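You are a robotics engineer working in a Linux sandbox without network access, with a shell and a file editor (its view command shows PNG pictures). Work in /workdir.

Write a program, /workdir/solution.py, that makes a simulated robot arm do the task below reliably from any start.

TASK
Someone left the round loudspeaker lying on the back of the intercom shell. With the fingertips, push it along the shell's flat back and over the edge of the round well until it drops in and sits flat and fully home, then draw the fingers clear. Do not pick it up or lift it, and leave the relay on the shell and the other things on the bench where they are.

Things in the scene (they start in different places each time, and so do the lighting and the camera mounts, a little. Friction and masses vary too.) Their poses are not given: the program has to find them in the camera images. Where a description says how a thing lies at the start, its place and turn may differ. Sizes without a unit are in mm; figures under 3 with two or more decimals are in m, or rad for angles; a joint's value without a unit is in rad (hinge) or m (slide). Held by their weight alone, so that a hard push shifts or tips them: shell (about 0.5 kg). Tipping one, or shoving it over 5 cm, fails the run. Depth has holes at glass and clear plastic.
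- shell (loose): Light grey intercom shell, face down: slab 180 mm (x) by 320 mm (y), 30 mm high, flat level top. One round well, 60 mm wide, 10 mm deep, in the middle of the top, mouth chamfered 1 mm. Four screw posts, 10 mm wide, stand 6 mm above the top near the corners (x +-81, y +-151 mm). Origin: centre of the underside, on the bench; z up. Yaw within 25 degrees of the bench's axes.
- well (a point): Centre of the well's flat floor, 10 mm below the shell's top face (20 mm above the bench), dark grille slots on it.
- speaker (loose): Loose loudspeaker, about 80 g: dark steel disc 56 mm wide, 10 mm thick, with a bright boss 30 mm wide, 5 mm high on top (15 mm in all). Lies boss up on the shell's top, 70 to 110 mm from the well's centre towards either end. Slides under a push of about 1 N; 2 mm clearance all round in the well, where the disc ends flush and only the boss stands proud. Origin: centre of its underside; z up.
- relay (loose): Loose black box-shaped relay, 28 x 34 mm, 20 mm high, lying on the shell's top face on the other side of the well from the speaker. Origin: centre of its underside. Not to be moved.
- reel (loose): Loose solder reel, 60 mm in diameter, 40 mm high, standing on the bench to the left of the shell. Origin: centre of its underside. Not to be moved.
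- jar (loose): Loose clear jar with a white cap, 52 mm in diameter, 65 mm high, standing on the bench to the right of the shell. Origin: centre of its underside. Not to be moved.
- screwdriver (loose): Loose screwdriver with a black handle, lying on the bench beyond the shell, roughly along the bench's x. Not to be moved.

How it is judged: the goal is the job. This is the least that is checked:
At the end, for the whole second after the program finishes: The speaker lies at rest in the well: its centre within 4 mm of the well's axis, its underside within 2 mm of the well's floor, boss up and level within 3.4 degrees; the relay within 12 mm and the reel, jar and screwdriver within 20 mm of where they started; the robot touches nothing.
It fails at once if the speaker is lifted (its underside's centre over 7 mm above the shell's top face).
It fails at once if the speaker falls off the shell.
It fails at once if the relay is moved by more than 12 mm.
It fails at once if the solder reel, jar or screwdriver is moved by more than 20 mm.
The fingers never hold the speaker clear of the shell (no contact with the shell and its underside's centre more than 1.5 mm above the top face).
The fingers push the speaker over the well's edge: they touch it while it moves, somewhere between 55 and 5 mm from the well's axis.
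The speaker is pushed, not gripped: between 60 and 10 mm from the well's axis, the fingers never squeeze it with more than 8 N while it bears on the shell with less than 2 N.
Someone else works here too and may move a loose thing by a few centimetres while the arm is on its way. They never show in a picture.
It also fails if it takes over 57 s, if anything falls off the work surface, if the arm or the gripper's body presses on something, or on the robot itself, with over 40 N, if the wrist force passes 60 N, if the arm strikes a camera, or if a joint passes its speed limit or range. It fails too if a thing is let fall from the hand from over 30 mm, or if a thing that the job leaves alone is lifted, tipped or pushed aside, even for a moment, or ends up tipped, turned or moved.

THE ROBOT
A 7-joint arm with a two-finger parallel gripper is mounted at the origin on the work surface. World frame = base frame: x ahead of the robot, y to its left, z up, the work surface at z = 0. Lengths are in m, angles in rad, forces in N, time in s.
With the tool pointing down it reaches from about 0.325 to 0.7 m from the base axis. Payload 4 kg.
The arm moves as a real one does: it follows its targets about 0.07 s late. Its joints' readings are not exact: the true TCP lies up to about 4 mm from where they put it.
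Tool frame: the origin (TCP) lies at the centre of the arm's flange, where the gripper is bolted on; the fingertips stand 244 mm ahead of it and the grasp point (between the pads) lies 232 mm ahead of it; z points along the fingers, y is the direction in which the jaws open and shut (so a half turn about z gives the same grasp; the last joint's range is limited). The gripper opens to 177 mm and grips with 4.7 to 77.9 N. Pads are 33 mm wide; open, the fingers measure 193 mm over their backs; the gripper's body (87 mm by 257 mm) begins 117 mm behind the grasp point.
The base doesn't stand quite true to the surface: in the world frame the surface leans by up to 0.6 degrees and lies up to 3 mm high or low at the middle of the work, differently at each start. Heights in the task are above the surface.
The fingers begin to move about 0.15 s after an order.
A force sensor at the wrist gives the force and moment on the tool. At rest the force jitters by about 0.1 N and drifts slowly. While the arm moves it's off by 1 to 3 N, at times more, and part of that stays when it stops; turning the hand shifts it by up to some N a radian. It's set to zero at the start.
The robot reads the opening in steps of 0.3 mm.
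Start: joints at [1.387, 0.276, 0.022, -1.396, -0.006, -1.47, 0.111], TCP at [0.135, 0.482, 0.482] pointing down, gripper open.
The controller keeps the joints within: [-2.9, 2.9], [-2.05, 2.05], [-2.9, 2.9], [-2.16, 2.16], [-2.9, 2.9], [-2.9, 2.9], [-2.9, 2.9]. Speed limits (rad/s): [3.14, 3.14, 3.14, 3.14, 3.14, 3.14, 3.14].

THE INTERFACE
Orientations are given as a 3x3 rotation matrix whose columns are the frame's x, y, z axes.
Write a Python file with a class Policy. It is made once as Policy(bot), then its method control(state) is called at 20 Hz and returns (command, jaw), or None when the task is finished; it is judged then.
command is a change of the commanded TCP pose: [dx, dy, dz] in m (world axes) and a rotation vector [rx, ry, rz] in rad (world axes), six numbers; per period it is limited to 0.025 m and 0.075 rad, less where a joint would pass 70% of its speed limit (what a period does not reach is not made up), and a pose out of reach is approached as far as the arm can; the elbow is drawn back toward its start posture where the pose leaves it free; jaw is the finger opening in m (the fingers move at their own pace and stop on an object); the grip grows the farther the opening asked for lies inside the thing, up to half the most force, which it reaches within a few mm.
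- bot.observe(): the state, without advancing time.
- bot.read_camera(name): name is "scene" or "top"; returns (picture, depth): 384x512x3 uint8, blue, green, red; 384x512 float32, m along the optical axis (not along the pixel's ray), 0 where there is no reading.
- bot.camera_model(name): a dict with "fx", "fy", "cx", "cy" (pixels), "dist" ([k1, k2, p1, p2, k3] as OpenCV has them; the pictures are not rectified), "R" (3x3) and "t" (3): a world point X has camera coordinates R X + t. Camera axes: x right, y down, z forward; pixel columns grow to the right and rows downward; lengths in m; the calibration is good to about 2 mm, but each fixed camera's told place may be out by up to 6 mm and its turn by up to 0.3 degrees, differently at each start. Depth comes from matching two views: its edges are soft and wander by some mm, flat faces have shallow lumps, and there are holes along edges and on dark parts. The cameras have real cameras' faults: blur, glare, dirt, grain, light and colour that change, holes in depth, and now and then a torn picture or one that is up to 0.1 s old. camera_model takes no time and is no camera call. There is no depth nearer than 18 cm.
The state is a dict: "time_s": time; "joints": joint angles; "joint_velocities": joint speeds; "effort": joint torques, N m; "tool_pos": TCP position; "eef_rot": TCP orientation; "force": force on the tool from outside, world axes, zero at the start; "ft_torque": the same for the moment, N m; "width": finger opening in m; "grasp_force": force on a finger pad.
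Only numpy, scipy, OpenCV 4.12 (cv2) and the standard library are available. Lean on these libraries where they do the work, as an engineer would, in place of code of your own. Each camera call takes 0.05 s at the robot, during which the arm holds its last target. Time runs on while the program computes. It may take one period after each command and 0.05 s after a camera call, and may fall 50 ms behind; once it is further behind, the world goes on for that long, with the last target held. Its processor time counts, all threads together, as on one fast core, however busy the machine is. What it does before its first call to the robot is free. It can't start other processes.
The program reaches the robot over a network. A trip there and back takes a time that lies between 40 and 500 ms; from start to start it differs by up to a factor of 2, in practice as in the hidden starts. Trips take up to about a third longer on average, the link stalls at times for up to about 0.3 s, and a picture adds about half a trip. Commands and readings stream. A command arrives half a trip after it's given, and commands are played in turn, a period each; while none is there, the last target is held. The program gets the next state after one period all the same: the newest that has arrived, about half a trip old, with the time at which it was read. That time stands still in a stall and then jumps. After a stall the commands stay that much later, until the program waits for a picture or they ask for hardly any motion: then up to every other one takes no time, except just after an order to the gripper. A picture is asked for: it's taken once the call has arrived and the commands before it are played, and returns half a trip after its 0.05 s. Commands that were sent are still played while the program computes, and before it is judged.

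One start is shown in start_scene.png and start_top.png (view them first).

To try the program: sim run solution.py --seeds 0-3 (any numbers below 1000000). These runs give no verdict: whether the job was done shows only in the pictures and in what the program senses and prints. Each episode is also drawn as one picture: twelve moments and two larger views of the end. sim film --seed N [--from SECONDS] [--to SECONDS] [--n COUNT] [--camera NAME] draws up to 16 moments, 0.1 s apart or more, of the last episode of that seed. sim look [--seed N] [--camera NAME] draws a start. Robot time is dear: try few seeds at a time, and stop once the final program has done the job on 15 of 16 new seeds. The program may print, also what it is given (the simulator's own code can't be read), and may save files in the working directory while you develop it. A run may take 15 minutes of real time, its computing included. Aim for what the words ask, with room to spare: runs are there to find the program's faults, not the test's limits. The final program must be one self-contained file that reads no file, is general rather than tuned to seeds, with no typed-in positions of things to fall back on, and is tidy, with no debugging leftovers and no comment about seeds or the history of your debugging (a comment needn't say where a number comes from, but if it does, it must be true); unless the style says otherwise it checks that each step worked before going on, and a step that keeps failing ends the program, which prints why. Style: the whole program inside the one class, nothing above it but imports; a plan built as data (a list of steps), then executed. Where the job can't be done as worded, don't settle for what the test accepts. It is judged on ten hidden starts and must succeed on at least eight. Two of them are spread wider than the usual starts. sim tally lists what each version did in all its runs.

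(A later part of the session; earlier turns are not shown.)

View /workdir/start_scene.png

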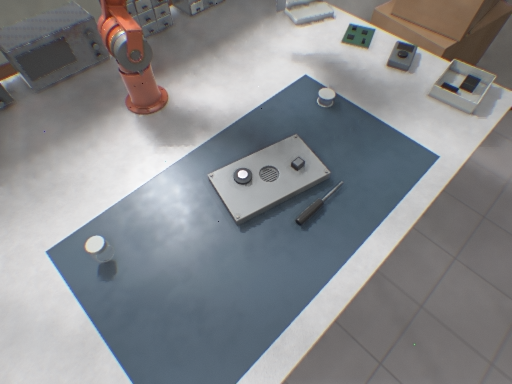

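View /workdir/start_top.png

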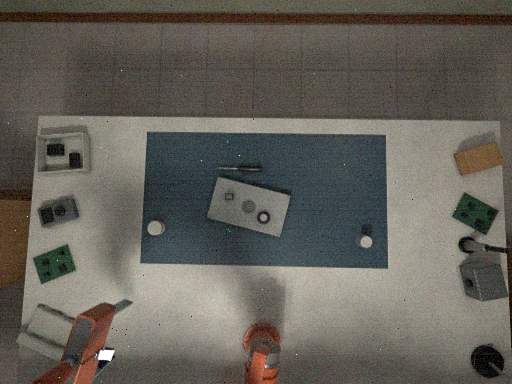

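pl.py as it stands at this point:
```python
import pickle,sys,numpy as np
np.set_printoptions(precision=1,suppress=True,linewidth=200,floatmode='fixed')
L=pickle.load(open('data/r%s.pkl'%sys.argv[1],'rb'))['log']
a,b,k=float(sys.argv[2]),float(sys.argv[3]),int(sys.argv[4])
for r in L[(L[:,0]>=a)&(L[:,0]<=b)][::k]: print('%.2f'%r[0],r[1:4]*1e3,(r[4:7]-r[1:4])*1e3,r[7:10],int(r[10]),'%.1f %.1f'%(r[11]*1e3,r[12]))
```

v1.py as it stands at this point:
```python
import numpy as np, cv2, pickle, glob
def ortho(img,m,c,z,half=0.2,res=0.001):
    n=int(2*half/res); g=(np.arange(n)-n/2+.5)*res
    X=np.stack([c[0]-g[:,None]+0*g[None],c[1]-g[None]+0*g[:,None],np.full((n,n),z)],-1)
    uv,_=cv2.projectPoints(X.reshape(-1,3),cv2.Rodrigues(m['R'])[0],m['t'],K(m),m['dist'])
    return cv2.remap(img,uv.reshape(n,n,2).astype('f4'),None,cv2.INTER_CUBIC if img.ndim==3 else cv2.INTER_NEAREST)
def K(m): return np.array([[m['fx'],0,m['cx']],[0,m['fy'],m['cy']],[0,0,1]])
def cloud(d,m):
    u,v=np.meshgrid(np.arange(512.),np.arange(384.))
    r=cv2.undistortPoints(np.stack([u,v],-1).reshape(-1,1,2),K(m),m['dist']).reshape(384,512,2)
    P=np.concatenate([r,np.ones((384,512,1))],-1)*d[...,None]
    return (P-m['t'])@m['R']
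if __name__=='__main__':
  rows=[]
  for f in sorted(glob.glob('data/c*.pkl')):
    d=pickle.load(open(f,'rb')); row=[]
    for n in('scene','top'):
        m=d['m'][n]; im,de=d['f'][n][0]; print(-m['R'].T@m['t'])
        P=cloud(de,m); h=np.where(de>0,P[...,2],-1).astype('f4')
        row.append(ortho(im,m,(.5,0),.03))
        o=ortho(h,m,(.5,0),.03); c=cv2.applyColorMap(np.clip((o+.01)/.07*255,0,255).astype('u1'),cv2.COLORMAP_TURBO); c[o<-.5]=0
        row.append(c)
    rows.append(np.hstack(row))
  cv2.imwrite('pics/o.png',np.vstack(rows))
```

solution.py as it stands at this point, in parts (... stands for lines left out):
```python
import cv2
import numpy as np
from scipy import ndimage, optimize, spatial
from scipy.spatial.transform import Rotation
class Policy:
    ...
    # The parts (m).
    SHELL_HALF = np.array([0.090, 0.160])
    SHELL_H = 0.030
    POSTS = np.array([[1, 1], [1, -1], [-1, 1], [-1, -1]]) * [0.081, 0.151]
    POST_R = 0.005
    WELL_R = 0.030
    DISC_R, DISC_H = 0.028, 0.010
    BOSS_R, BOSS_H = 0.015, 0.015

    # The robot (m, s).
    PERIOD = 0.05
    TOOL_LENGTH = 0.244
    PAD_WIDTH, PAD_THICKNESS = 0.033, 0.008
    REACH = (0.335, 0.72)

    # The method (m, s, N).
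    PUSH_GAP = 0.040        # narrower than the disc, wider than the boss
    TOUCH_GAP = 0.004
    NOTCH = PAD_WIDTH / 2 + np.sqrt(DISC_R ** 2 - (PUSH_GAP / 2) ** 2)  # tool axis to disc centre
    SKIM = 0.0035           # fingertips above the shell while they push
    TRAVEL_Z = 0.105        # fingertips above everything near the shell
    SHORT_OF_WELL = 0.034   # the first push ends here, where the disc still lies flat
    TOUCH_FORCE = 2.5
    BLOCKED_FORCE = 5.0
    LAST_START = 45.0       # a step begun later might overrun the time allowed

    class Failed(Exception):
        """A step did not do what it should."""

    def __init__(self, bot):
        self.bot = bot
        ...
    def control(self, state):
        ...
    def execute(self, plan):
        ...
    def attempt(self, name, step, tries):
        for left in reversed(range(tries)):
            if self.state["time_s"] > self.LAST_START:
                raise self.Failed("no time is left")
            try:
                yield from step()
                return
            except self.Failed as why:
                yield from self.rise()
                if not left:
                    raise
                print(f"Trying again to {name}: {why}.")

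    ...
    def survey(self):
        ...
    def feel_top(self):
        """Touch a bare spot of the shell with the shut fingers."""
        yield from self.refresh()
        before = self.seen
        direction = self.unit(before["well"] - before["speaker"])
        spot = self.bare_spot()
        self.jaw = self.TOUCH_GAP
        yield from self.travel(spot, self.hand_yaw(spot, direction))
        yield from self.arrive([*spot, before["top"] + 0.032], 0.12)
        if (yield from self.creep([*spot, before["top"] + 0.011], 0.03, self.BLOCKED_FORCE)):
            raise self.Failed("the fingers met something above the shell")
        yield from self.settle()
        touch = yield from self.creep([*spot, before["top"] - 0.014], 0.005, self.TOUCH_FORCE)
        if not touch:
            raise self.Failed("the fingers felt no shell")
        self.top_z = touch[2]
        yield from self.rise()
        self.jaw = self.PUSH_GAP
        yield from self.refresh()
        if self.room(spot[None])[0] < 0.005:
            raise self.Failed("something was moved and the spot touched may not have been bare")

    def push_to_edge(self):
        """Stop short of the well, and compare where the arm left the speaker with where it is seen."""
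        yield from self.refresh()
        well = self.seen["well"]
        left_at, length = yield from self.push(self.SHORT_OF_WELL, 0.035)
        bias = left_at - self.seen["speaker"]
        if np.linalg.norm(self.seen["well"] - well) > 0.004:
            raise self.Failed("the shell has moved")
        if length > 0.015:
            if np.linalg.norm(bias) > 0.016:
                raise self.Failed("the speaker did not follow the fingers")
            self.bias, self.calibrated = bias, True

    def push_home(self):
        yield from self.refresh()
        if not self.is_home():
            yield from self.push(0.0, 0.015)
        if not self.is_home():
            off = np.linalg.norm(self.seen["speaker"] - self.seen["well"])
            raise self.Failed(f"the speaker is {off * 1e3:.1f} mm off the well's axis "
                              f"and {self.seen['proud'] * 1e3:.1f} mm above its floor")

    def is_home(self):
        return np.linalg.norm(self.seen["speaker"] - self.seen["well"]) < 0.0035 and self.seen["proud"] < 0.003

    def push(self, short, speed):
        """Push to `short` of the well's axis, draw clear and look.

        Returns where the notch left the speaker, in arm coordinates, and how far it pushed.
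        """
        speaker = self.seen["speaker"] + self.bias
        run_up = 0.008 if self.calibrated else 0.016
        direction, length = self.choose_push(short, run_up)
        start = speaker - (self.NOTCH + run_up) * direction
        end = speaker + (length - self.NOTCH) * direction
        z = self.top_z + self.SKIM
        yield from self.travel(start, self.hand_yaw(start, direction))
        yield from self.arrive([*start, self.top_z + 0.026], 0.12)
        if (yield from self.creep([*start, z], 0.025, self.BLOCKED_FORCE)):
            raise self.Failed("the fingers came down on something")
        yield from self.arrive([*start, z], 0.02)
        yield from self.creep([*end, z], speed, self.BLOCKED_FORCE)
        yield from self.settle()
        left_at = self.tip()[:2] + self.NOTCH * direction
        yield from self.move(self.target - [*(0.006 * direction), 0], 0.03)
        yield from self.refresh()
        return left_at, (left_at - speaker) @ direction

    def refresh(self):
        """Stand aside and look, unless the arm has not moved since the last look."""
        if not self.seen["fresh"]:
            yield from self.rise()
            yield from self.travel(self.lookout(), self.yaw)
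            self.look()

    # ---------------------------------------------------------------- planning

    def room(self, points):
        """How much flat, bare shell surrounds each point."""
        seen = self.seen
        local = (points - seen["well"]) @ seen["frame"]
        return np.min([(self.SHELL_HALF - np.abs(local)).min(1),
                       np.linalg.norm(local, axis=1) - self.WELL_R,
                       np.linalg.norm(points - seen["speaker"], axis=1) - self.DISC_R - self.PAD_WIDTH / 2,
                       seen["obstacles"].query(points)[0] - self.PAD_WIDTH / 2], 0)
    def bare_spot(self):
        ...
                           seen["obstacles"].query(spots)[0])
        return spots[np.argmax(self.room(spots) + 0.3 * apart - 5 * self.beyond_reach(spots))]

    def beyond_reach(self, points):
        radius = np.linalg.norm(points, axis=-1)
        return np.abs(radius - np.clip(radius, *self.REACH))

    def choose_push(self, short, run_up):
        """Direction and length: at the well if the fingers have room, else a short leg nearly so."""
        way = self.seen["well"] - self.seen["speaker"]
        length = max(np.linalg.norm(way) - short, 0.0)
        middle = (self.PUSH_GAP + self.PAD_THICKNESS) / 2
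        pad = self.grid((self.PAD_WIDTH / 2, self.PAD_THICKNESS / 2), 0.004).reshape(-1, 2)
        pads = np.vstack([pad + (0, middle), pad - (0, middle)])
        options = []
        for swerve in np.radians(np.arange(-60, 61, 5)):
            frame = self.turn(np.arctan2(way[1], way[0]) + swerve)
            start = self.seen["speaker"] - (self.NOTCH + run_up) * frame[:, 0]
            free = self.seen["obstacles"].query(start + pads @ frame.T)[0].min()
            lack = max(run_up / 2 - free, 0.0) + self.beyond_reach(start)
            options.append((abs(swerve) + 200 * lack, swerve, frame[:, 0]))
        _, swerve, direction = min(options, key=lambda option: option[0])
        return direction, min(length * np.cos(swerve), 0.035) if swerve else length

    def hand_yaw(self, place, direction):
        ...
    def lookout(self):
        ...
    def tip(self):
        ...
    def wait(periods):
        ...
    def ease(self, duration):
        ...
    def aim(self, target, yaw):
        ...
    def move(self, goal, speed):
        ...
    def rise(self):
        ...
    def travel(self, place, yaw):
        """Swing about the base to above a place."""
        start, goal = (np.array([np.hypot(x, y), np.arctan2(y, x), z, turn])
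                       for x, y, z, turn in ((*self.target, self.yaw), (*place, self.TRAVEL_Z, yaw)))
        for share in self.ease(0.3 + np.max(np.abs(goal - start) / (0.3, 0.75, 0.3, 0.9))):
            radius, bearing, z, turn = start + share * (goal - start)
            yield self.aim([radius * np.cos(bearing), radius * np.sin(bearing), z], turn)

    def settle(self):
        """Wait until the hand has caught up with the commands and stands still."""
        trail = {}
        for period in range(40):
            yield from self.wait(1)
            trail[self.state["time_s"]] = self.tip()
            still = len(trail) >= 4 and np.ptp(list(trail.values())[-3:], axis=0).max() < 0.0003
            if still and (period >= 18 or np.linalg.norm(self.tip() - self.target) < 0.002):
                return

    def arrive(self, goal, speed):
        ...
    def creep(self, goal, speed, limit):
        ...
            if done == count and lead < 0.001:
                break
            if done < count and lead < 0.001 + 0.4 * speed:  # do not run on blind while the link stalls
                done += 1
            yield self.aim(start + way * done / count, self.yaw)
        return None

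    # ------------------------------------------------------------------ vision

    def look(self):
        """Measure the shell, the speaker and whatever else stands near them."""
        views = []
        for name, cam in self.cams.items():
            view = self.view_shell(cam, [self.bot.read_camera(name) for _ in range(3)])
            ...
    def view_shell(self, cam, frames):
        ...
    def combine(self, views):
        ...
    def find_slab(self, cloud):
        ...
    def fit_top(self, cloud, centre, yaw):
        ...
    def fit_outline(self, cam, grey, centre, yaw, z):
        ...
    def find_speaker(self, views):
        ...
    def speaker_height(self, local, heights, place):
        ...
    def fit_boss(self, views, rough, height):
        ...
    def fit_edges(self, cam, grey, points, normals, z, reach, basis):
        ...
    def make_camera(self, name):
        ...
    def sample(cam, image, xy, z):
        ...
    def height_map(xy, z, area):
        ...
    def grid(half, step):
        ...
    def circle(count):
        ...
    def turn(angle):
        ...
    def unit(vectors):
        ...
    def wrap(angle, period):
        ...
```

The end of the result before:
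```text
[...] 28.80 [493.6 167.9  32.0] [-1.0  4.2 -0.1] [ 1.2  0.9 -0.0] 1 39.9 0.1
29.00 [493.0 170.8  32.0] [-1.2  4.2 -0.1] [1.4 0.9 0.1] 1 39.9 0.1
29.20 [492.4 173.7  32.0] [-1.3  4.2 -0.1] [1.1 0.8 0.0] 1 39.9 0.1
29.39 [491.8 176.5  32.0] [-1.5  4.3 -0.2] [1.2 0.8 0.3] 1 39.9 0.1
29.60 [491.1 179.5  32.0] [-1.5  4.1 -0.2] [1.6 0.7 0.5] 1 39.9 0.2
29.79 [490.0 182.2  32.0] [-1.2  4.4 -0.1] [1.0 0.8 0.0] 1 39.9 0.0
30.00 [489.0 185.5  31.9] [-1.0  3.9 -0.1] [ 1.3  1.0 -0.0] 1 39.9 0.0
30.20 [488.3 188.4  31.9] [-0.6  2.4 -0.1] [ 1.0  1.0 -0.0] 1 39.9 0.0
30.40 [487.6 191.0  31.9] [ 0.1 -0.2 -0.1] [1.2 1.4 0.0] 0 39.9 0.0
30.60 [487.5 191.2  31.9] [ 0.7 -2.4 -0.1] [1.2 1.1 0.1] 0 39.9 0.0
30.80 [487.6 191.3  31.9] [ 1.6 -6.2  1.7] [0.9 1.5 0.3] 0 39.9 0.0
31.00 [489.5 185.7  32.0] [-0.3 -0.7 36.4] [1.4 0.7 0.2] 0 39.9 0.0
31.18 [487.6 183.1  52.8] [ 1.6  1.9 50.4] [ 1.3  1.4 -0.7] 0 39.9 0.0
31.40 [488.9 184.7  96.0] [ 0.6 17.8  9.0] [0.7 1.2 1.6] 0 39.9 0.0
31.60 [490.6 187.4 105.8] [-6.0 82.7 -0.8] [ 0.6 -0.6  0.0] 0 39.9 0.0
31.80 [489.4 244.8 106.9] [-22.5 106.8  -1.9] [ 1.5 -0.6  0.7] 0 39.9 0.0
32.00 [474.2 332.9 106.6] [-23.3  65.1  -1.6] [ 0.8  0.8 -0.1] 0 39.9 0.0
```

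```bash
cd /workdir; python3 pl.py 65298 9.95 10.6 1; python3 - <<'E'
s=open('solution.py').read()
def rep(a,b):
    global s
    assert s.count(a)==1,a
    s=s.replace(a,b)
def between(a,b,new):
    global s
    i=s.index(a); j=s.index(b,i); s=s[:i]+new+s[j:]
between("    def settle(self)","    # ------------------------------------------------------------------ vision",'''    def settle(self, tolerance):
        """Wait for the hand to stand still at its target; returns whether it got there."""
        trail = {}
        for _ in range(36):
            yield from self.wait(1)
            trail[self.state["time_s"]] = self.tip()
            still = len(trail) >= 4 and np.ptp(list(trail.values())[-3:], axis=0).max() < 0.0005
            if still and np.linalg.norm(self.tip() - self.target) < tolerance:
                return True
        return False

    def arrive(self, goal):
        """Move to a goal, and make up for any motion that the controller cut short."""
        yield from self.move(goal, 0.1)
        upright = Rotation.from_euler("xz", [np.pi, self.yaw])
        for _ in range(3):
            if (yield from self.settle(0.002)):
                return
            shift = goal - (self.state["tool_pos"] - (0, 0, self.TOOL_LENGTH))
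            twist = (upright * Rotation.from_matrix(self.state["eef_rot"]).inv()).as_rotvec()
            duration = max(np.linalg.norm(shift) / 0.1, np.linalg.norm(twist) / 0.5)
            for part in np.diff(self.ease(duration), prepend=0):
                yield part * np.r_[shift, twist]
        raise self.Failed("the arm cannot reach the place")

    def creep(self, goal, speed, limit):
        """Go steadily to a goal. If a force resists, stop where it was felt and return True."""
        start, way = self.target, goal - self.target
        direction, rest = self.unit(way), self.state["force"]
        count = int(np.ceil(np.linalg.norm(way) / speed / self.PERIOD))
        done = 0
        for _ in range(3 * count + 40):
            if (rest - self.state["force"]) @ direction > limit:
                yield self.aim(self.tip(), self.yaw)
                return True
            lead = (self.target - self.tip()) @ direction
            if done == count and lead < 0.002:
                return False
            if done < count and lead < 0.0015 + 0.3 * speed:  # do not run on blind while the link stalls
                done += 1
            yield self.aim(start + way * done / count, self.yaw)
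        raise self.Failed("the arm does not follow")

''')
between("    def push_to_edge(self)","    def is_home",'''    def push_to_edge(self):
        yield from self.refresh()
        yield from self.push(self.SHORT_OF_WELL, 0.03)

    def push_home(self):
        yield from self.refresh()
        yield from self.push(0.0, 0.015)
        if not self.is_home():
            raise self.Failed(f"the speaker is {self.off_axis() * 1e3:.1f} mm off the well's axis "
                              f"and {self.seen['proud'] * 1e3:.1f} mm above its floor")

    def off_axis(self):
        return np.linalg.norm(self.seen["speaker"] - self.seen["well"])

''')
between("    def is_home","    def refresh",'''    def is_home(self):
        return self.off_axis() < 0.0035 and self.seen["proud"] < 0.003

    def push(self, short, speed):
        """Push the speaker to `short` of the well's axis, draw clear and look."""
        if self.is_home() or self.off_axis() < short:
            return
        well, speaker = self.seen["well"], self.seen["speaker"] + self.bias
        run_up = 0.008 if self.calibrated else 0.016
        direction, length = self.choose_push(short, run_up)
        start = speaker - (self.NOTCH + run_up) * direction
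        end = speaker + (length - self.NOTCH) * direction
        z = self.top_z + self.SKIM
        yield from self.travel(start, self.hand_yaw(start, direction))
        yield from self.arrive([*start, self.top_z + self.RELAY_H + 0.004])
        if abs(self.state["width"] - self.PUSH_GAP) > 0.002:
            raise self.Failed("the fingers are not at their pushing gap")
        if (yield from self.creep([*start, z], self.LOWER_SPEED, self.BLOCKED_FORCE)):
            raise self.Failed("the fingers came down on something")
        yield from self.settle(0.001)
        yield from self.creep([*end, z], speed, self.BLOCKED_FORCE)
        yield from self.settle(0.001)
        notch = self.tip()[:2] + self.NOTCH * direction
        yield from self.move(self.target - [*(0.006 * direction), 0], 0.02)
        yield from self.refresh()
        if not self.is_home():
            self.calibrate(notch, well)

    def calibrate(self, notch, well_before):
        """Compare where the arm left the speaker with where the cameras see it."""
        bias = notch - self.seen["speaker"]
        if np.linalg.norm(self.seen["well"] - well_before) > 0.004:
            raise self.Failed("the shell has moved")
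        if np.linalg.norm(bias) > 0.016:
            raise self.Failed("the speaker did not follow the fingers")
        self.bias, self.calibrated = bias, True

''')
between('''        yield from self.arrive([*spot''','''        yield from self.rise()
        self.jaw = self.PUSH''','''        yield from self.arrive([*spot, before["top"] + self.RELAY_H + 0.008])
        if (yield from self.creep([*spot, before["top"] + 0.010], self.LOWER_SPEED, self.BLOCKED_FORCE)):
            raise self.Failed("the fingers met something above the shell")
        if not (yield from self.creep([*spot, before["top"] - 0.016], 0.005, self.TOUCH_FORCE)):
            raise self.Failed("the fingers felt no shell")
        self.top_z = self.target[2]
''')
rep("    BOSS_R, BOSS_H = 0.015, 0.015\n","    BOSS_R, BOSS_H = 0.015, 0.015\n    RELAY_H = 0.020\n")
rep("    TOUCH_FORCE = 2.5\n    BLOCKED_FORCE = 5.0\n    LAST_START = 45.0","    LOWER_SPEED = 0.012     # slow enough to stop gently on something unexpected\n    TOUCH_FORCE = 2.5\n    BLOCKED_FORCE = 3.5\n    LAST_START = 45.0")
rep("length = max(np.linalg.norm(way) - short, 0.0)","length = np.linalg.norm(way) - short")
open('solution.py','w').write(s)
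w=open('wrap.txt').read()
i=w.index("    def push(s"); j=w.index("    def choose_push")
w=w[:i]+'''    def calibrate(s,n,w):
        b=(n-s.seen['speaker'])*1e3; u=s.u
        print('   left-seen along %.1f across %.1f'%(b@u,u[0]*b[1]-u[1]*b[0])); super().calibrate(n,w)
'''+w[j:]
w=w.replace("(np.array(g)-r)","(np.array(g)-s.target)")
open('wrap.txt','w').write(w)
E
cat solution.py wrap.txt > dev.py; sim run dev.py --seeds 13-16
```

```text
9.96 [530.3 255.0  29.0] [ 0.8  0.3 -1.5] [0.9 1.0 0.2] 1 4.1 0.0
9.99 [530.3 254.9  28.9] [ 0.8  0.3 -1.6] [ 0.9  1.0 -0.0] 1 4.1 0.0
10.05 [530.3 255.0  28.6] [ 0.8  0.3 -1.5] [1.1 1.1 0.3] 1 4.1 0.0
10.11 [530.3 255.0  28.4] [ 0.8  0.3 -1.6] [0.6 1.0 1.8] 1 4.1 0.7
10.16 [530.3 255.0  28.4] [0.0 0.0 0.0] [0.3 0.8 3.2] 1 4.1 1.5
10.21 [530.3 255.0  28.3] [-0.0 -0.0  1.6] [-0.2  0.8  4.8] 0 4.1 2.3
10.25 [530.3 255.0  28.3] [-0.0 -0.0  6.1] [-0.5  0.6  6.2] 0 4.1 3.1
10.31 [530.3 255.0  28.3] [-0.0  0.0 13.3] [-1.0  0.5  7.9] 0 4.1 3.9
10.36 [530.3 255.0  28.3] [-0.0  0.0 22.5] [-0.4  1.0  8.9] 0 4.1 4.4
10.42 [530.3 255.0  28.3] [ 0.0  0.0 32.9] [0.2 1.3 8.0] 0 4.1 4.0
10.46 [530.3 255.0  28.4] [ 0.0  0.0 43.7] [1.3 0.9 0.7] 0 4.1 0.5
10.50 [529.0 254.4  29.7] [ 1.3  0.6 52.9] [ 2.0  1.1 -2.5] 0 4.1 0.0
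10.56 [525.8 252.6  36.6] [ 4.5  2.4 55.2] [-2.1 -1.1 -1.2] 0 4.1 0.0
seed 13: ran (38.83 s, 1.09 s of it while the program computed)
  peaks (forces smoothed over 0.04 s; joint_speed as a share of its limit): {'wrist_N': 7.89, 'joint_speed': 0.36}
  printed:
    id 91442
    t0.0 look well [695.1  -4.8] rel [  0.5 -74.8] top 28.3 proud 9.3 felt None bias [0. 0.]
       t11.2 contact, to go [  0.    0.  -15.7]
    t12.5 look well [694.9  -4.6] rel [  0.7 -75. ] top 28.5 proud 10.0 felt 27.9 bias [0. 0.]
    t25.6 look well [695.   -4.7] rel [  0.3 -33.8] top 28.4 proud 10.4 felt 27.9 bias [0. 0.]
       left-seen along 0.2 across -0.1
    t35.8 look well [695.   -4.6] rel [0.5 2.4] top 28.2 proud 1.1 felt 27.9 bias [0.1 0.2]
    Done: the speaker sits in the well.
seed 14: ran (38.22 s, 1.12 s of it while the program computed)
  peaks (forces smoothed over 0.04 s; joint_speed as a share of its limit): {'wrist_N': 8.7, 'joint_speed': 0.29}
  printed:
    id 99482
    t0.0 look well [ 496.5 -141.8] rel [-4.2 77.9] top 34.5 proud 9.7 felt None bias [0. 0.]
       t13.0 contact, to go [-0.  -0.  -9.6]
    t14.3 look well [ 496.5 -141.8] rel [-4.2 77.8] top 34.4 proud 9.6 felt 28.1 bias [0. 0.]
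    t24.8 look well [ 496.5 -141.8] rel [-4.3 36.6] top 34.4 proud 9.4 felt 28.1 bias [0. 0.]
       left-seen along 3.3 across 2.2
    t35.1 look well [ 496.5 -141.7] rel [ 0.9 -2.4] top 34.6 proud -0.1 felt 28.1 bias [ 2.4 -3.2]
    Done: the speaker sits in the well.
seed 15: ran (36.71 s, 1.14 s of it while the program computed)
  peaks (forces smoothed over 0.04 s; joint_speed as a share of its limit): {'wrist_N': 13.2, 'joint_speed': 0.32}
  printed:
    id 56495
    t0.0 look well [510.7 150.3] rel [ 25.2 111.7] top 27.1 proud 9.1 felt None bias [0. 0.]
       t11.7 contact, to go [ -0.    0.  -15.4]
    t12.9 look well [510.7 150.3] rel [ 25.4 111.6] top 27.1 proud 10.2 felt 26.6 bias [0. 0.]
    t23.3 look well [510.7 150. ] rel [ 7.7 33.8] top 27.3 proud 10.2 felt 26.6 bias [0. 0.]
       left-seen along 1.1 across 0.4
    t33.4 look well [510.6 150.1] rel [-1.  -2.6] top 27.2 proud -0.7 felt 26.6 bias [ 0.1 -1.2]
    Done: the speaker sits in the well.
seed 16: ran (38.35 s, 1.14 s of it while the program computed)
  peaks (forces smoothed over 0.04 s; joint_speed as a share of its limit): {'wrist_N': 9.36, 'joint_speed': 0.28}
  printed:
    id 5640
    t0.0 look well [606.3   3.2] rel [-24.  -63.5] top 30.7 proud 8.6 felt None bias [0. 0.]
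       t12.0 contact, to go [  0.    0.  -15.8]
    t13.3 look well [606.2   3.3] rel [-23.9 -63.5] top 30.7 proud 9.1 felt 30.5 bias [0. 0.]
    t23.9 look well [606.1   3.1] rel [-14.4 -34.1] top 30.8 proud 10.0 felt 30.5 bias [0. 0.]
       left-seen along 2.7 across -1.7
    t34.7 look well [606.1   3.2] rel [0.4 0.4] top 30.5 proud 0.7 felt 30.5 bias [2.5 1.9]
    Done: the speaker sits in the well.
seed 13 drawn, picture: /workdir/pics/film_9_13.png
seed 14 drawn, picture: /workdir/pics/film_9_14.png
seed 15 drawn, picture: /workdir/pics/film_9_15.png
seed 16 drawn, picture: /workdir/pics/film_9_16.png
4 run
```

```bash
cd /workdir; python3 pl.py 56495 30 32.4 1; python3 pl.py 91442 32.4 34.6 2; cat > v2.py <<'E'
import sys,pickle,numpy as np,cv2
from solution import Policy
from v1 import ortho
class B:
    def camera_model(s,n): return d['m'][n]
    def observe(s): return d['st']
cols=[]
for i in sys.argv[1:]:
    d=pickle.load(open('data/r%s.pkl'%i,'rb')); p=Policy(B()); col=[]
    for n,fr in zip(('top','scene','scene'),(d['fr'][-2],d['fr'][-1],d['fr'][-3])):
        v=p.view_shell(p.cams[n],fr); im=np.mean([f[0] for f in fr],0).astype('f4')
        o=ortho(im,d['m'][n],v['well'],v['top'],.07,.0005); col.append(np.clip(o*230/np.percentile(o,99),0,255).astype('u1'))
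    cols.append(np.vstack(col))
cv2.imwrite('pics/o.png',np.hstack(cols))
E
python3 v2.py 91442 99482 56495 5640; sim tally
```

View /workdir/pics/o.png

```text
30.00 [524.9 210.9  30.0] [-0.8 -3.6  0.0] [0.0 0.3 0.2] 1 39.9 0.1
30.04 [524.8 210.3  30.1] [-0.9 -3.7  0.0] [0.0 0.3 0.1] 1 39.9 0.1
30.09 [524.7 209.6  30.1] [-0.9 -3.7 -0.0] [ 0.1  0.3 -0.1] 1 39.9 0.1
30.14 [524.5 208.9  30.1] [-0.9 -3.7 -0.0] [0.0 0.3 0.1] 1 39.9 0.1
30.20 [524.3 208.0  30.1] [-0.9 -3.6 -0.0] [-0.0  0.2  0.1] 1 39.9 0.1
30.24 [524.2 207.4  30.1] [-0.9 -3.7 -0.0] [-0.1  0.1  0.2] 1 39.9 0.1
30.30 [524.0 206.5  30.1] [-0.9 -3.6 -0.0] [0.1 0.4 0.2] 1 39.9 0.1
30.34 [523.9 205.9  30.1] [-0.9 -3.7 -0.0] [0.0 0.2 0.3] 1 39.9 0.1
30.38 [523.7 205.3  30.1] [-0.9 -3.8 -0.0] [0.0 0.2 0.1] 1 39.9 0.1
30.43 [523.5 204.6  30.1] [-0.9 -3.8 -0.0] [0.1 0.1 0.2] 1 39.9 0.1
30.48 [523.4 204.0  30.1] [-0.9 -4.0 -0.0] [0.0 0.2 0.0] 1 39.9 0.1
30.55 [523.2 202.9  30.1] [-0.9 -3.6 -0.1] [-0.1  0.1  0.0] 1 39.9 0.1
30.60 [523.0 202.2  30.1] [-0.9 -3.6 -0.0] [-0.2  0.0  0.3] 1 39.9 0.1
30.64 [522.9 201.6  30.1] [-0.9 -3.7 -0.0] [-0.0  0.0  0.3] 1 39.9 0.1
30.69 [522.7 200.9  30.1] [-0.9 -3.7 -0.0] [-0.0  0.2  0.2] 1 39.9 0.1
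30.73 [522.5 200.2  30.1] [-0.9 -3.8 -0.0] [-0.2  0.3  0.4] 1 39.9 0.1
30.79 [522.4 199.4  30.1] [-0.9 -3.7 -0.0] [-0.1  0.3  0.3] 1 39.9 0.1
30.84 [522.2 198.6  30.1] [-0.9 -3.7 -0.0] [-0.2  0.1  0.3] 1 39.9 0.1
30.88 [522.1 198.1  30.1] [-0.9 -3.9 -0.1] [-0.1  0.1  0.5] 1 39.9 0.1
30.93 [521.9 197.5  30.1] [-0.9 -4.0 -0.1] [-0.1  0.1  0.6] 1 39.9 0.1
31.00 [521.7 196.4  30.1] [-0.9 -3.7 -0.1] [-0.0  0.1  0.6] 1 39.9 0.1
31.04 [521.6 195.9  30.1] [-1.0 -3.9 -0.1] [0.0 0.6 0.6] 1 39.9 0.2
31.08 [521.4 195.3  30.1] [-1.0 -4.0 -0.1] [0.2 0.5 0.5] 1 39.9 0.2
31.14 [521.2 194.4  30.1] [-0.9 -3.9 -0.1] [0.0 0.7 0.6] 1 39.9 0.2
31.20 [521.0 193.5  30.1] [-0.9 -3.7 -0.1] [-0.1  0.3  0.6] 1 39.9 0.1
31.25 [520.8 192.7  30.1] [-0.8 -3.6 -0.0] [-0.2  0.4  0.4] 1 39.9 0.1
31.29 [520.6 192.0  30.1] [-0.8 -3.7  0.0] [0.1 0.2 0.3] 1 39.9 0.0
31.33 [520.5 191.4  30.0] [-0.9 -3.8  0.1] [-0.1 -0.0  0.5] 1 39.9 0.0
31.39 [520.3 190.6  30.0] [-0.9 -3.7  0.0] [ 0.2 -0.1  0.3] 1 39.9 0.0
31.43 [520.2 190.1  30.0] [-0.9 -3.9  0.0] [-0.2  0.0  0.3] 1 39.9 0.0
31.49 [520.0 189.2  30.0] [-0.9 -3.7  0.0] [-0.0  0.1  0.2] 1 39.9 0.0
31.54 [519.8 188.5  30.1] [-0.9 -3.7  0.0] [0.0 0.0 0.4] 1 39.9 0.0
31.58 [519.7 187.9  30.1] [-0.9 -3.9  0.0] [0.2 0.0 0.3] 1 39.9 0.0
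31.64 [519.5 187.0  30.1] [-0.7 -3.1  0.0] [-0.1 -0.1  0.3] 1 39.9 0.0
31.69 [519.4 186.3  30.1] [-0.6 -2.3 -0.0] [-0.2 -0.1  0.3] 1 39.9 0.0
31.73 [519.3 185.8  30.1] [-0.5 -1.9 -0.0] [0.1 0.1 0.3] 0 39.9 0.0
31.77 [519.1 185.2  30.1] [-0.3 -1.2  0.0] [0.0 0.2 0.3] 0 39.9 0.0
31.85 [518.8 184.1  30.1] [-0.0 -0.1 -0.0] [ 0.0 -0.0  0.4] 0 39.9 0.0
31.89 [518.9 183.7  30.1] [-0.1  0.3 -0.0] [-0.0 -0.1  0.5] 0 39.9 0.0
31.94 [518.9 183.7  30.1] [ 0.0  0.7 -0.0] [-0.0 -0.0  0.4] 0 39.9 0.0
31.99 [518.8 183.8  30.1] [ 0.3  1.6 -0.0] [-0.2  0.0  0.3] 0 39.9 0.0
32.04 [518.8 183.8  30.1] [ 0.6  3.1 -0.0] [-0.0  0.0  0.4] 0 39.9 0.0
32.09 [518.9 183.9  30.1] [ 1.0  4.5 -0.0] [-0.1  0.1  0.4] 0 39.9 0.0
32.14 [518.8 183.9  30.1] [ 1.2  5.6 -0.0] [0.0 0.2 0.4] 0 39.9 0.0
32.18 [518.9 183.9  30.1] [ 1.3  6.0 -0.0] [-0.1  0.1  0.3] 0 39.9 0.0
32.23 [518.9 183.9  30.1] [1.3 6.0 1.8] [0.2 0.0 0.5] 0 39.9 0.0
32.30 [518.8 184.2  30.3] [1.3 5.6 7.0] [-0.1 -0.0 -0.3] 0 39.9 0.0
32.34 [519.1 184.8  31.0] [ 1.0  5.0 14.6] [-0.1 -0.1  0.4] 0 39.9 0.0
32.39 [519.8 186.0  31.5] [ 0.4  3.8 24.5] [0.0 0.2 0.5] 0 39.9 0.0
32.42 [695.9 -65.4  32.1] [-0.2  3.9 -0.7] [ 0.4 -0.6 -0.1] 1 39.9 0.1
32.50 [696.0 -64.2  32.2] [-0.3  4.1 -0.8] [ 0.5 -0.5 -0.3] 1 39.9 0.1
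32.61 [696.0 -62.5  32.3] [-0.3  4.0 -0.9] [ 0.5 -0.5 -0.3] 1 39.9 0.1
32.69 [696.0 -61.3  32.3] [-0.3  4.2 -0.9] [ 0.2 -0.5 -0.1] 1 39.9 0.1
32.81 [696.0 -59.6  32.4] [-0.3  4.0 -0.9] [ 0.3 -0.6 -0.3] 1 39.9 0.1
32.92 [696.0 -58.0  32.4] [-0.3  3.9 -0.9] [ 0.4 -0.8  0.0] 1 39.9 0.1
33.01 [696.0 -56.6  32.4] [-0.3  4.0 -1.0] [ 0.3 -0.6  0.0] 1 39.9 0.1
33.12 [695.9 -55.0  32.4] [-0.3  3.9 -1.0] [ 0.1 -0.5 -0.1] 1 39.9 0.1
33.22 [695.9 -53.5  32.4] [-0.3  3.9 -1.0] [ 0.3 -0.6 -0.1] 1 39.9 0.1
33.32 [695.9 -52.0  32.4] [-0.3  3.9 -1.0] [-0.0 -0.7  0.1] 1 39.9 0.1
33.39 [696.0 -50.9  32.4] [-0.4  4.2 -1.0] [ 0.3 -0.9  0.1] 1 39.9 0.1
33.51 [695.9 -49.0  32.4] [-0.4  3.9 -0.9] [ 0.1 -0.5 -0.1] 1 39.9 0.0
33.62 [695.8 -47.2  32.3] [-0.3  3.5 -0.8] [ 0.2 -0.4 -0.1] 1 39.9 0.0
33.72 [695.8 -45.6  32.3] [-0.3  3.5 -0.8] [ 0.2 -0.3 -0.4] 1 39.9 0.0
33.82 [695.8 -44.4  32.3] [-0.3  3.7 -0.9] [ 0.1 -0.4  0.2] 1 39.9 0.0
33.92 [695.8 -43.0  32.3] [-0.3  2.3 -0.9] [ 0.2 -0.4  0.2] 1 39.9 0.0
34.01 [695.8 -41.7  32.3] [-0.3  1.0 -0.9] [ 0.3 -0.5  0.0] 0 39.9 0.0
34.12 [695.8 -40.4  32.3] [-0.3 -0.3 -0.9] [ 0.3 -0.2 -0.0] 0 39.9 0.0
34.22 [695.8 -40.4  32.3] [-0.3 -0.6 -0.9] [ 0.1 -0.5 -0.2] 0 39.9 0.0
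34.31 [695.8 -40.5  32.4] [-0.3 -3.2 -0.9] [ 0.2 -0.5 -0.1] 0 39.9 0.0
34.41 [695.8 -40.5  32.3] [-0.2 -5.8 -0.9] [ 0.2 -0.3 -0.1] 0 39.9 0.0
34.51 [695.8 -40.7  32.4] [-0.2 -5.9  0.9] [ 0.1  0.2 -0.1] 0 39.9 0.0
version 1, cap.py: 4 runs, on seeds 0-3; peak wrist force 0 N, highest fall 0 mm, largest shift of a thing to be left alone 0 mm
version 2, dev.py: 1 runs, on seeds 1; peak wrist force 9 N, highest fall 1 mm, largest shift of a thing to be left alone 0 mm
version 3, dev.py: 4 runs, on seeds 13-16; peak wrist force 13 N, highest fall 2 mm, largest shift of a thing to be left alone 0 mm
The program as it stands hasn't run.
```

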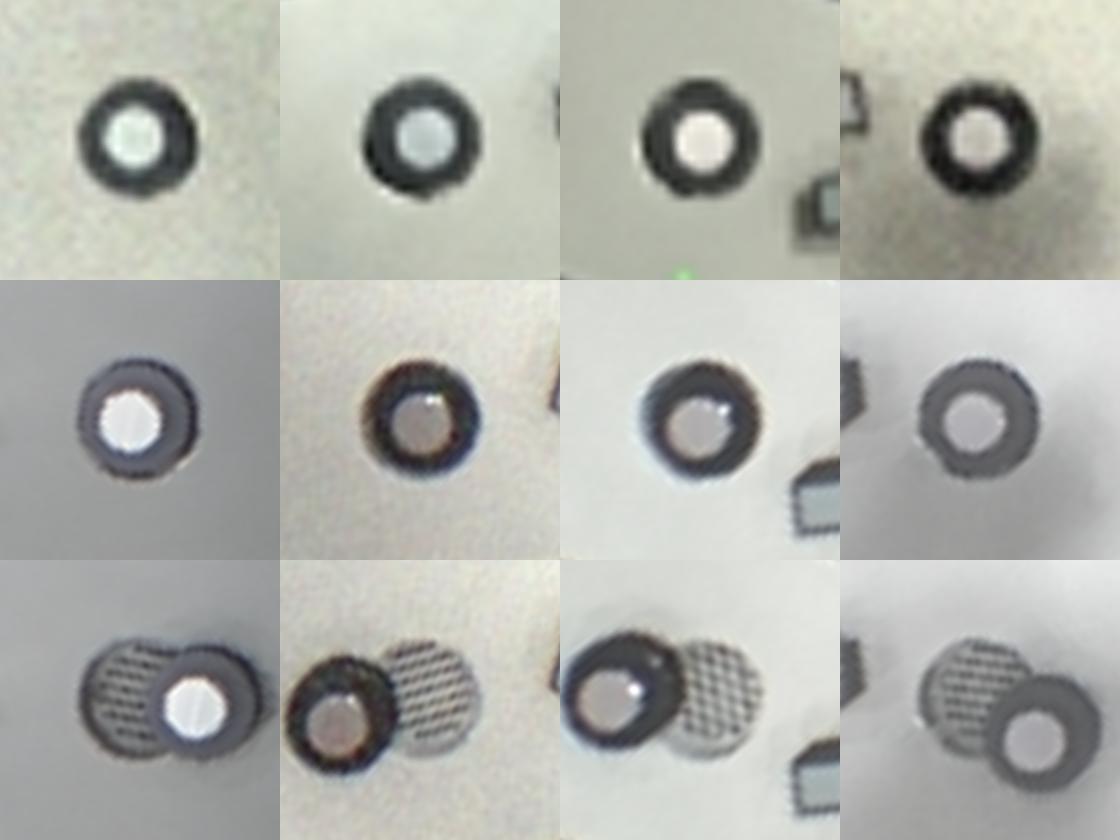

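```bash
cd /workdir; python3 - <<'E'
import pickle,glob,numpy as np
from scipy.optimize import least_squares
L=np.vstack([pickle.load(open(f,'rb'))['log'] for f in glob.glob('data/r*.pkl')])
r=np.hypot(L[:,1],L[:,2]);z=L[:,3];q=L[:,13:]
print(q.min(0).round(2),q.max(0).round(2),r.min(),r.max())
f=lambda p: np.hypot(r,z+p[0])-np.sqrt(p[1]**2+p[2]**2+2*p[1]*p[2]*np.cos(q[:,3]))
s=least_squares(f,[.1,.41,.39],loss='soft_l1',f_scale=.001);p=s.x;print(p,np.median(abs(s.fun)))
for zz in(.033,.105):
  print([(q4,round(float(np.sqrt(p[1]**2+p[2]**2+2*p[1]*p[2]*np.cos(q4)-(zz+p[0])**2)),3)) for q4 in(0,.3,.5,2.16)])
for k in (r.argmax(),r.argmin()): print(r[k],z[k],q[k].round(2))
E
```

```text
[-0.37  0.17 -0.51 -1.92 -0.11 -1.47 -1.84] [ 1.39  0.85  0.15 -0.89  0.22 -0.91  1.84] 0.39279333293771573 0.7101700639712077
[0.17440939 0.42050368 0.4204851 ] 0.0007509794661472724
[(0, 0.815), (0.3, 0.805), (0.5, 0.788), (2.16, 0.338)]
[(0, 0.793), (0.3, 0.783), (0.5, 0.765), (2.16, 0.281)]
0.7101700639712077 0.05140151652915875 [-0.17  0.84  0.14 -0.97 -0.11 -1.33 -1.64]
0.39279333293771573 0.10518992665515589 [-0.37  0.17 -0.17 -1.92  0.03 -1.06  0.98]
```

```bash
cd /workdir; python3 - <<'E'
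s=open('solution.py').read()
def rep(a,b):
    global s
    assert s.count(a)==1,a
    s=s.replace(a,b)
rep("REACH = (0.335, 0.72)","REACH = (0.34, 0.76)    # from the base axis, with the fingertips near the bench")
rep("SKIM = 0.0035 ","SKIM = 0.004  ")
rep("self.off_axis() < 0.0035 and self.seen[\"proud\"] < 0.003","self.off_axis() < 0.004 and self.seen[\"proud\"] < 0.0025")
rep("""            free = self.seen["obstacles"].query(start + pads @ frame.T)[0].min()
""","""            free = self.seen["obstacles"].query(start + swept @ frame.T)[0].min()
""")
rep("""        pads = np.vstack([pad + (0, middle), pad - (0, middle)])
""","""        swept = np.vstack([pad + (ahead, side) for side in (middle, -middle)
                           for ahead in (0.0, min(run_up + length, self.PAD_WIDTH))])
""")
open('solution.py','w').write(s)
E
inj(){ cat solution.py wrap.txt > dev.py; cat >> dev.py <<E
    n=0
    def combine(s,views):
        e=super().combine(views); s.n+=1; u=s.unit(e['well']-e['speaker']); v=np.array([-u[1],u[0]])
        $2
        return e
E
echo "== $2"; sim run dev.py --seeds $1; }
inj 18 "if s.n==2: e['speaker']=e['speaker']+0.035*u"
inj 11 "if s.n==2: e['speaker']=e['speaker']+0.028*v"
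inj 0 "e['speaker']=e['speaker']+(.008,-.006); e['well']=e['well']+(.008,-.006)"
inj 20 "if s.n==3: e['well']=e['well']-0.011*u"
inj 21 "if s.n==3: e['well']=e['well']+0.006*v"
```

```text
== if s.n==2: e['speaker']=e['speaker']+0.035*u
seed 18: ran (51.13 s, 1.45 s of it while the program computed)
  peaks (forces smoothed over 0.04 s; joint_speed as a share of its limit): {'wrist_N': 7.33, 'joint_speed': 0.36}
  printed:
    id 11054
      weak view True 0.7583333333333333
    t0.0 look well [581.   67.6] rel [70.3 57.2] top 25.9 proud 9.8 felt None bias [0. 0.]
       t16.0 contact, to go [ -0.6   0.3 -19.8]
    t17.3 look well [581.   67.8] rel [43.2 35.1] top 25.7 proud 10.0 felt 29.7 bias [0. 0.]
       t24.2 contact, to go [-0.5  0.4 -6.7]
    Trying again to push the speaker up to the well: the fingers came down on something.
      weak view True 0.7583333333333333
    t25.4 look well [580.9  67.7] rel [70.4 57.3] top 25.8 proud 9.8 felt 29.7 bias [0. 0.]
      weak view True 0.8
    t37.3 look well [580.7  67.6] rel [28.9 22.7] top 25.7 proud 9.5 felt 29.7 bias [0. 0.]
       left-seen along 2.5 across -0.3
      weak view True 0.7666666666666667
    t47.9 look well [580.7  67.6] rel [-2.1 -1.4] top 25.7 proud -0.6 felt 29.7 bias [-2.1 -1.4]
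    Done: the speaker sits in the well.
seed 18 drawn, picture: /workdir/pics/film_10_18.png
1 run
== if s.n==2: e['speaker']=e['speaker']+0.028*v
seed 11: ran (48.13 s, 1.14 s of it while the program computed)
  peaks (forces smoothed over 0.04 s; joint_speed as a share of its limit): {'wrist_N': 11.88, 'joint_speed': 0.43}
  printed:
    id 51897
    t0.0 look well [619.9 -90.7] rel [ -5.8 101.6] top 28.6 proud 8.2 felt None bias [0. 0.]
       t12.9 contact, to go [ -1.2   1.1 -13.1]
    t14.2 look well [619.9 -90.7] rel [ 22.1 103.1] top 28.6 proud 7.8 felt 25.7 bias [0. 0.]
    t29.4 look well [619.9 -90.6] rel [-16.8  21.9] top 28.5 proud 9.3 felt 25.7 bias [0. 0.]
       left-seen along -15.5 across 22.3
    Trying again to push the speaker up to the well: the speaker did not follow the fingers.
    t44.2 look well [619.8 -90.7] rel [ 2.4 -0.8] top 28.7 proud -0.1 felt 25.7 bias [0. 0.]
    Done: the speaker sits in the well.
seed 11 drawn, picture: /workdir/pics/film_11_11.png
1 run
== e['speaker']=e['speaker']+(.008,-.006); e['well']=e['well']+(.008,-.006)
seed 0: ran (36.95 s, 1.18 s of it while the program computed)
  peaks (forces smoothed over 0.04 s; joint_speed as a share of its limit): {'wrist_N': 7.89, 'joint_speed': 0.27}
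  printed:
    id 59305
    t0.0 look well [612.3 -15.7] rel [-49.2 -44.7] top 39.6 proud 10.0 felt None bias [0. 0.]
       t12.4 contact, to go [ 0.   0.  -7.3]
    t13.8 look well [612.3 -15.6] rel [-49.2 -44.8] top 39.2 proud 10.1 felt 30.9 bias [0. 0.]
    t23.1 look well [612.3 -15.7] rel [-19.  -31.7] top 39.4 proud 10.5 felt 30.9 bias [0. 0.]
       left-seen along 1.8 across 10.5
    t33.8 look well [612.3 -15.6] rel [0.7 0.2] top 39.3 proud -1.0 felt 30.9 bias [-5.7  9. ]
    Done: the speaker sits in the well.
seed 0 drawn, picture: /workdir/pics/film_12_0.png
1 run
== if s.n==3: e['well']=e['well']-0.011*u
seed 20: ran (39.6 s, 1.08 s of it while the program computed)
  peaks (forces smoothed over 0.04 s; joint_speed as a share of its limit): {'wrist_N': 10.69, 'joint_speed': 0.32}
  printed:
    id 7918
    t0.0 look well [ 646.5 -112.6] rel [22.3 88.1] top 37.0 proud 9.6 felt None bias [0. 0.]
       t13.0 contact, to go [ 0.   0.  -8.5]
    t14.2 look well [ 646.5 -112.6] rel [22.3 88.1] top 37.0 proud 9.5 felt 29.5 bias [0. 0.]
    t26.6 look well [ 649.3 -101.9] rel [ 4.3 16.4] top 36.7 proud 8.8 felt 29.5 bias [0. 0.]
       left-seen along -5.2 across -0.1
    Trying again to push the speaker up to the well: the shell has moved.
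    t36.3 look well [ 646.6 -112.5] rel [-0.7 -1.9] top 36.8 proud 0.0 felt 29.5 bias [0. 0.]
    Done: the speaker sits in the well.
seed 20 drawn, picture: /workdir/pics/film_13_20.png
1 run
== if s.n==3: e['well']=e['well']+0.006*v
seed 21: ran (56.08 s, 1.32 s of it while the program computed)
  peaks (forces smoothed over 0.04 s; joint_speed as a share of its limit): {'wrist_N': 13.78, 'joint_speed': 0.33}
  printed:
    id 20652
    t0.0 look well [563.  -46.1] rel [ 51.3 105.4] top 36.1 proud 9.9 felt None bias [0. 0.]
       t10.8 contact, to go [ -0.8  -1.8 -10.8]
    t12.0 look well [562.9 -46.1] rel [ 51.4 105.4] top 35.9 proud 9.7 felt 30.9 bias [0. 0.]
    t28.0 look well [568.1 -49. ] rel [13.  35.5] top 36.0 proud 10.7 felt 30.9 bias [0. 0.]
       left-seen along 1.5 across -2.1
    Trying again to push the speaker up to the well: the shell has moved.
    t40.3 look well [562.9 -46.1] rel [18.6 29.8] top 35.8 proud 9.7 felt 30.9 bias [0. 0.]
       left-seen along -0.8 across -1.3
    Trying again to push the speaker up to the well: the shell has moved.
    t52.4 look well [562.9 -46.1] rel [18.5 29.7] top 35.7 proud 10.3 felt 30.9 bias [0. 0.]
       left-seen along -1.1 across -0.3
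    Gave up: could not push the speaker home and draw clear: no time is left.
seed 21 drawn, picture: /workdir/pics/film_14_21.png
1 run
```

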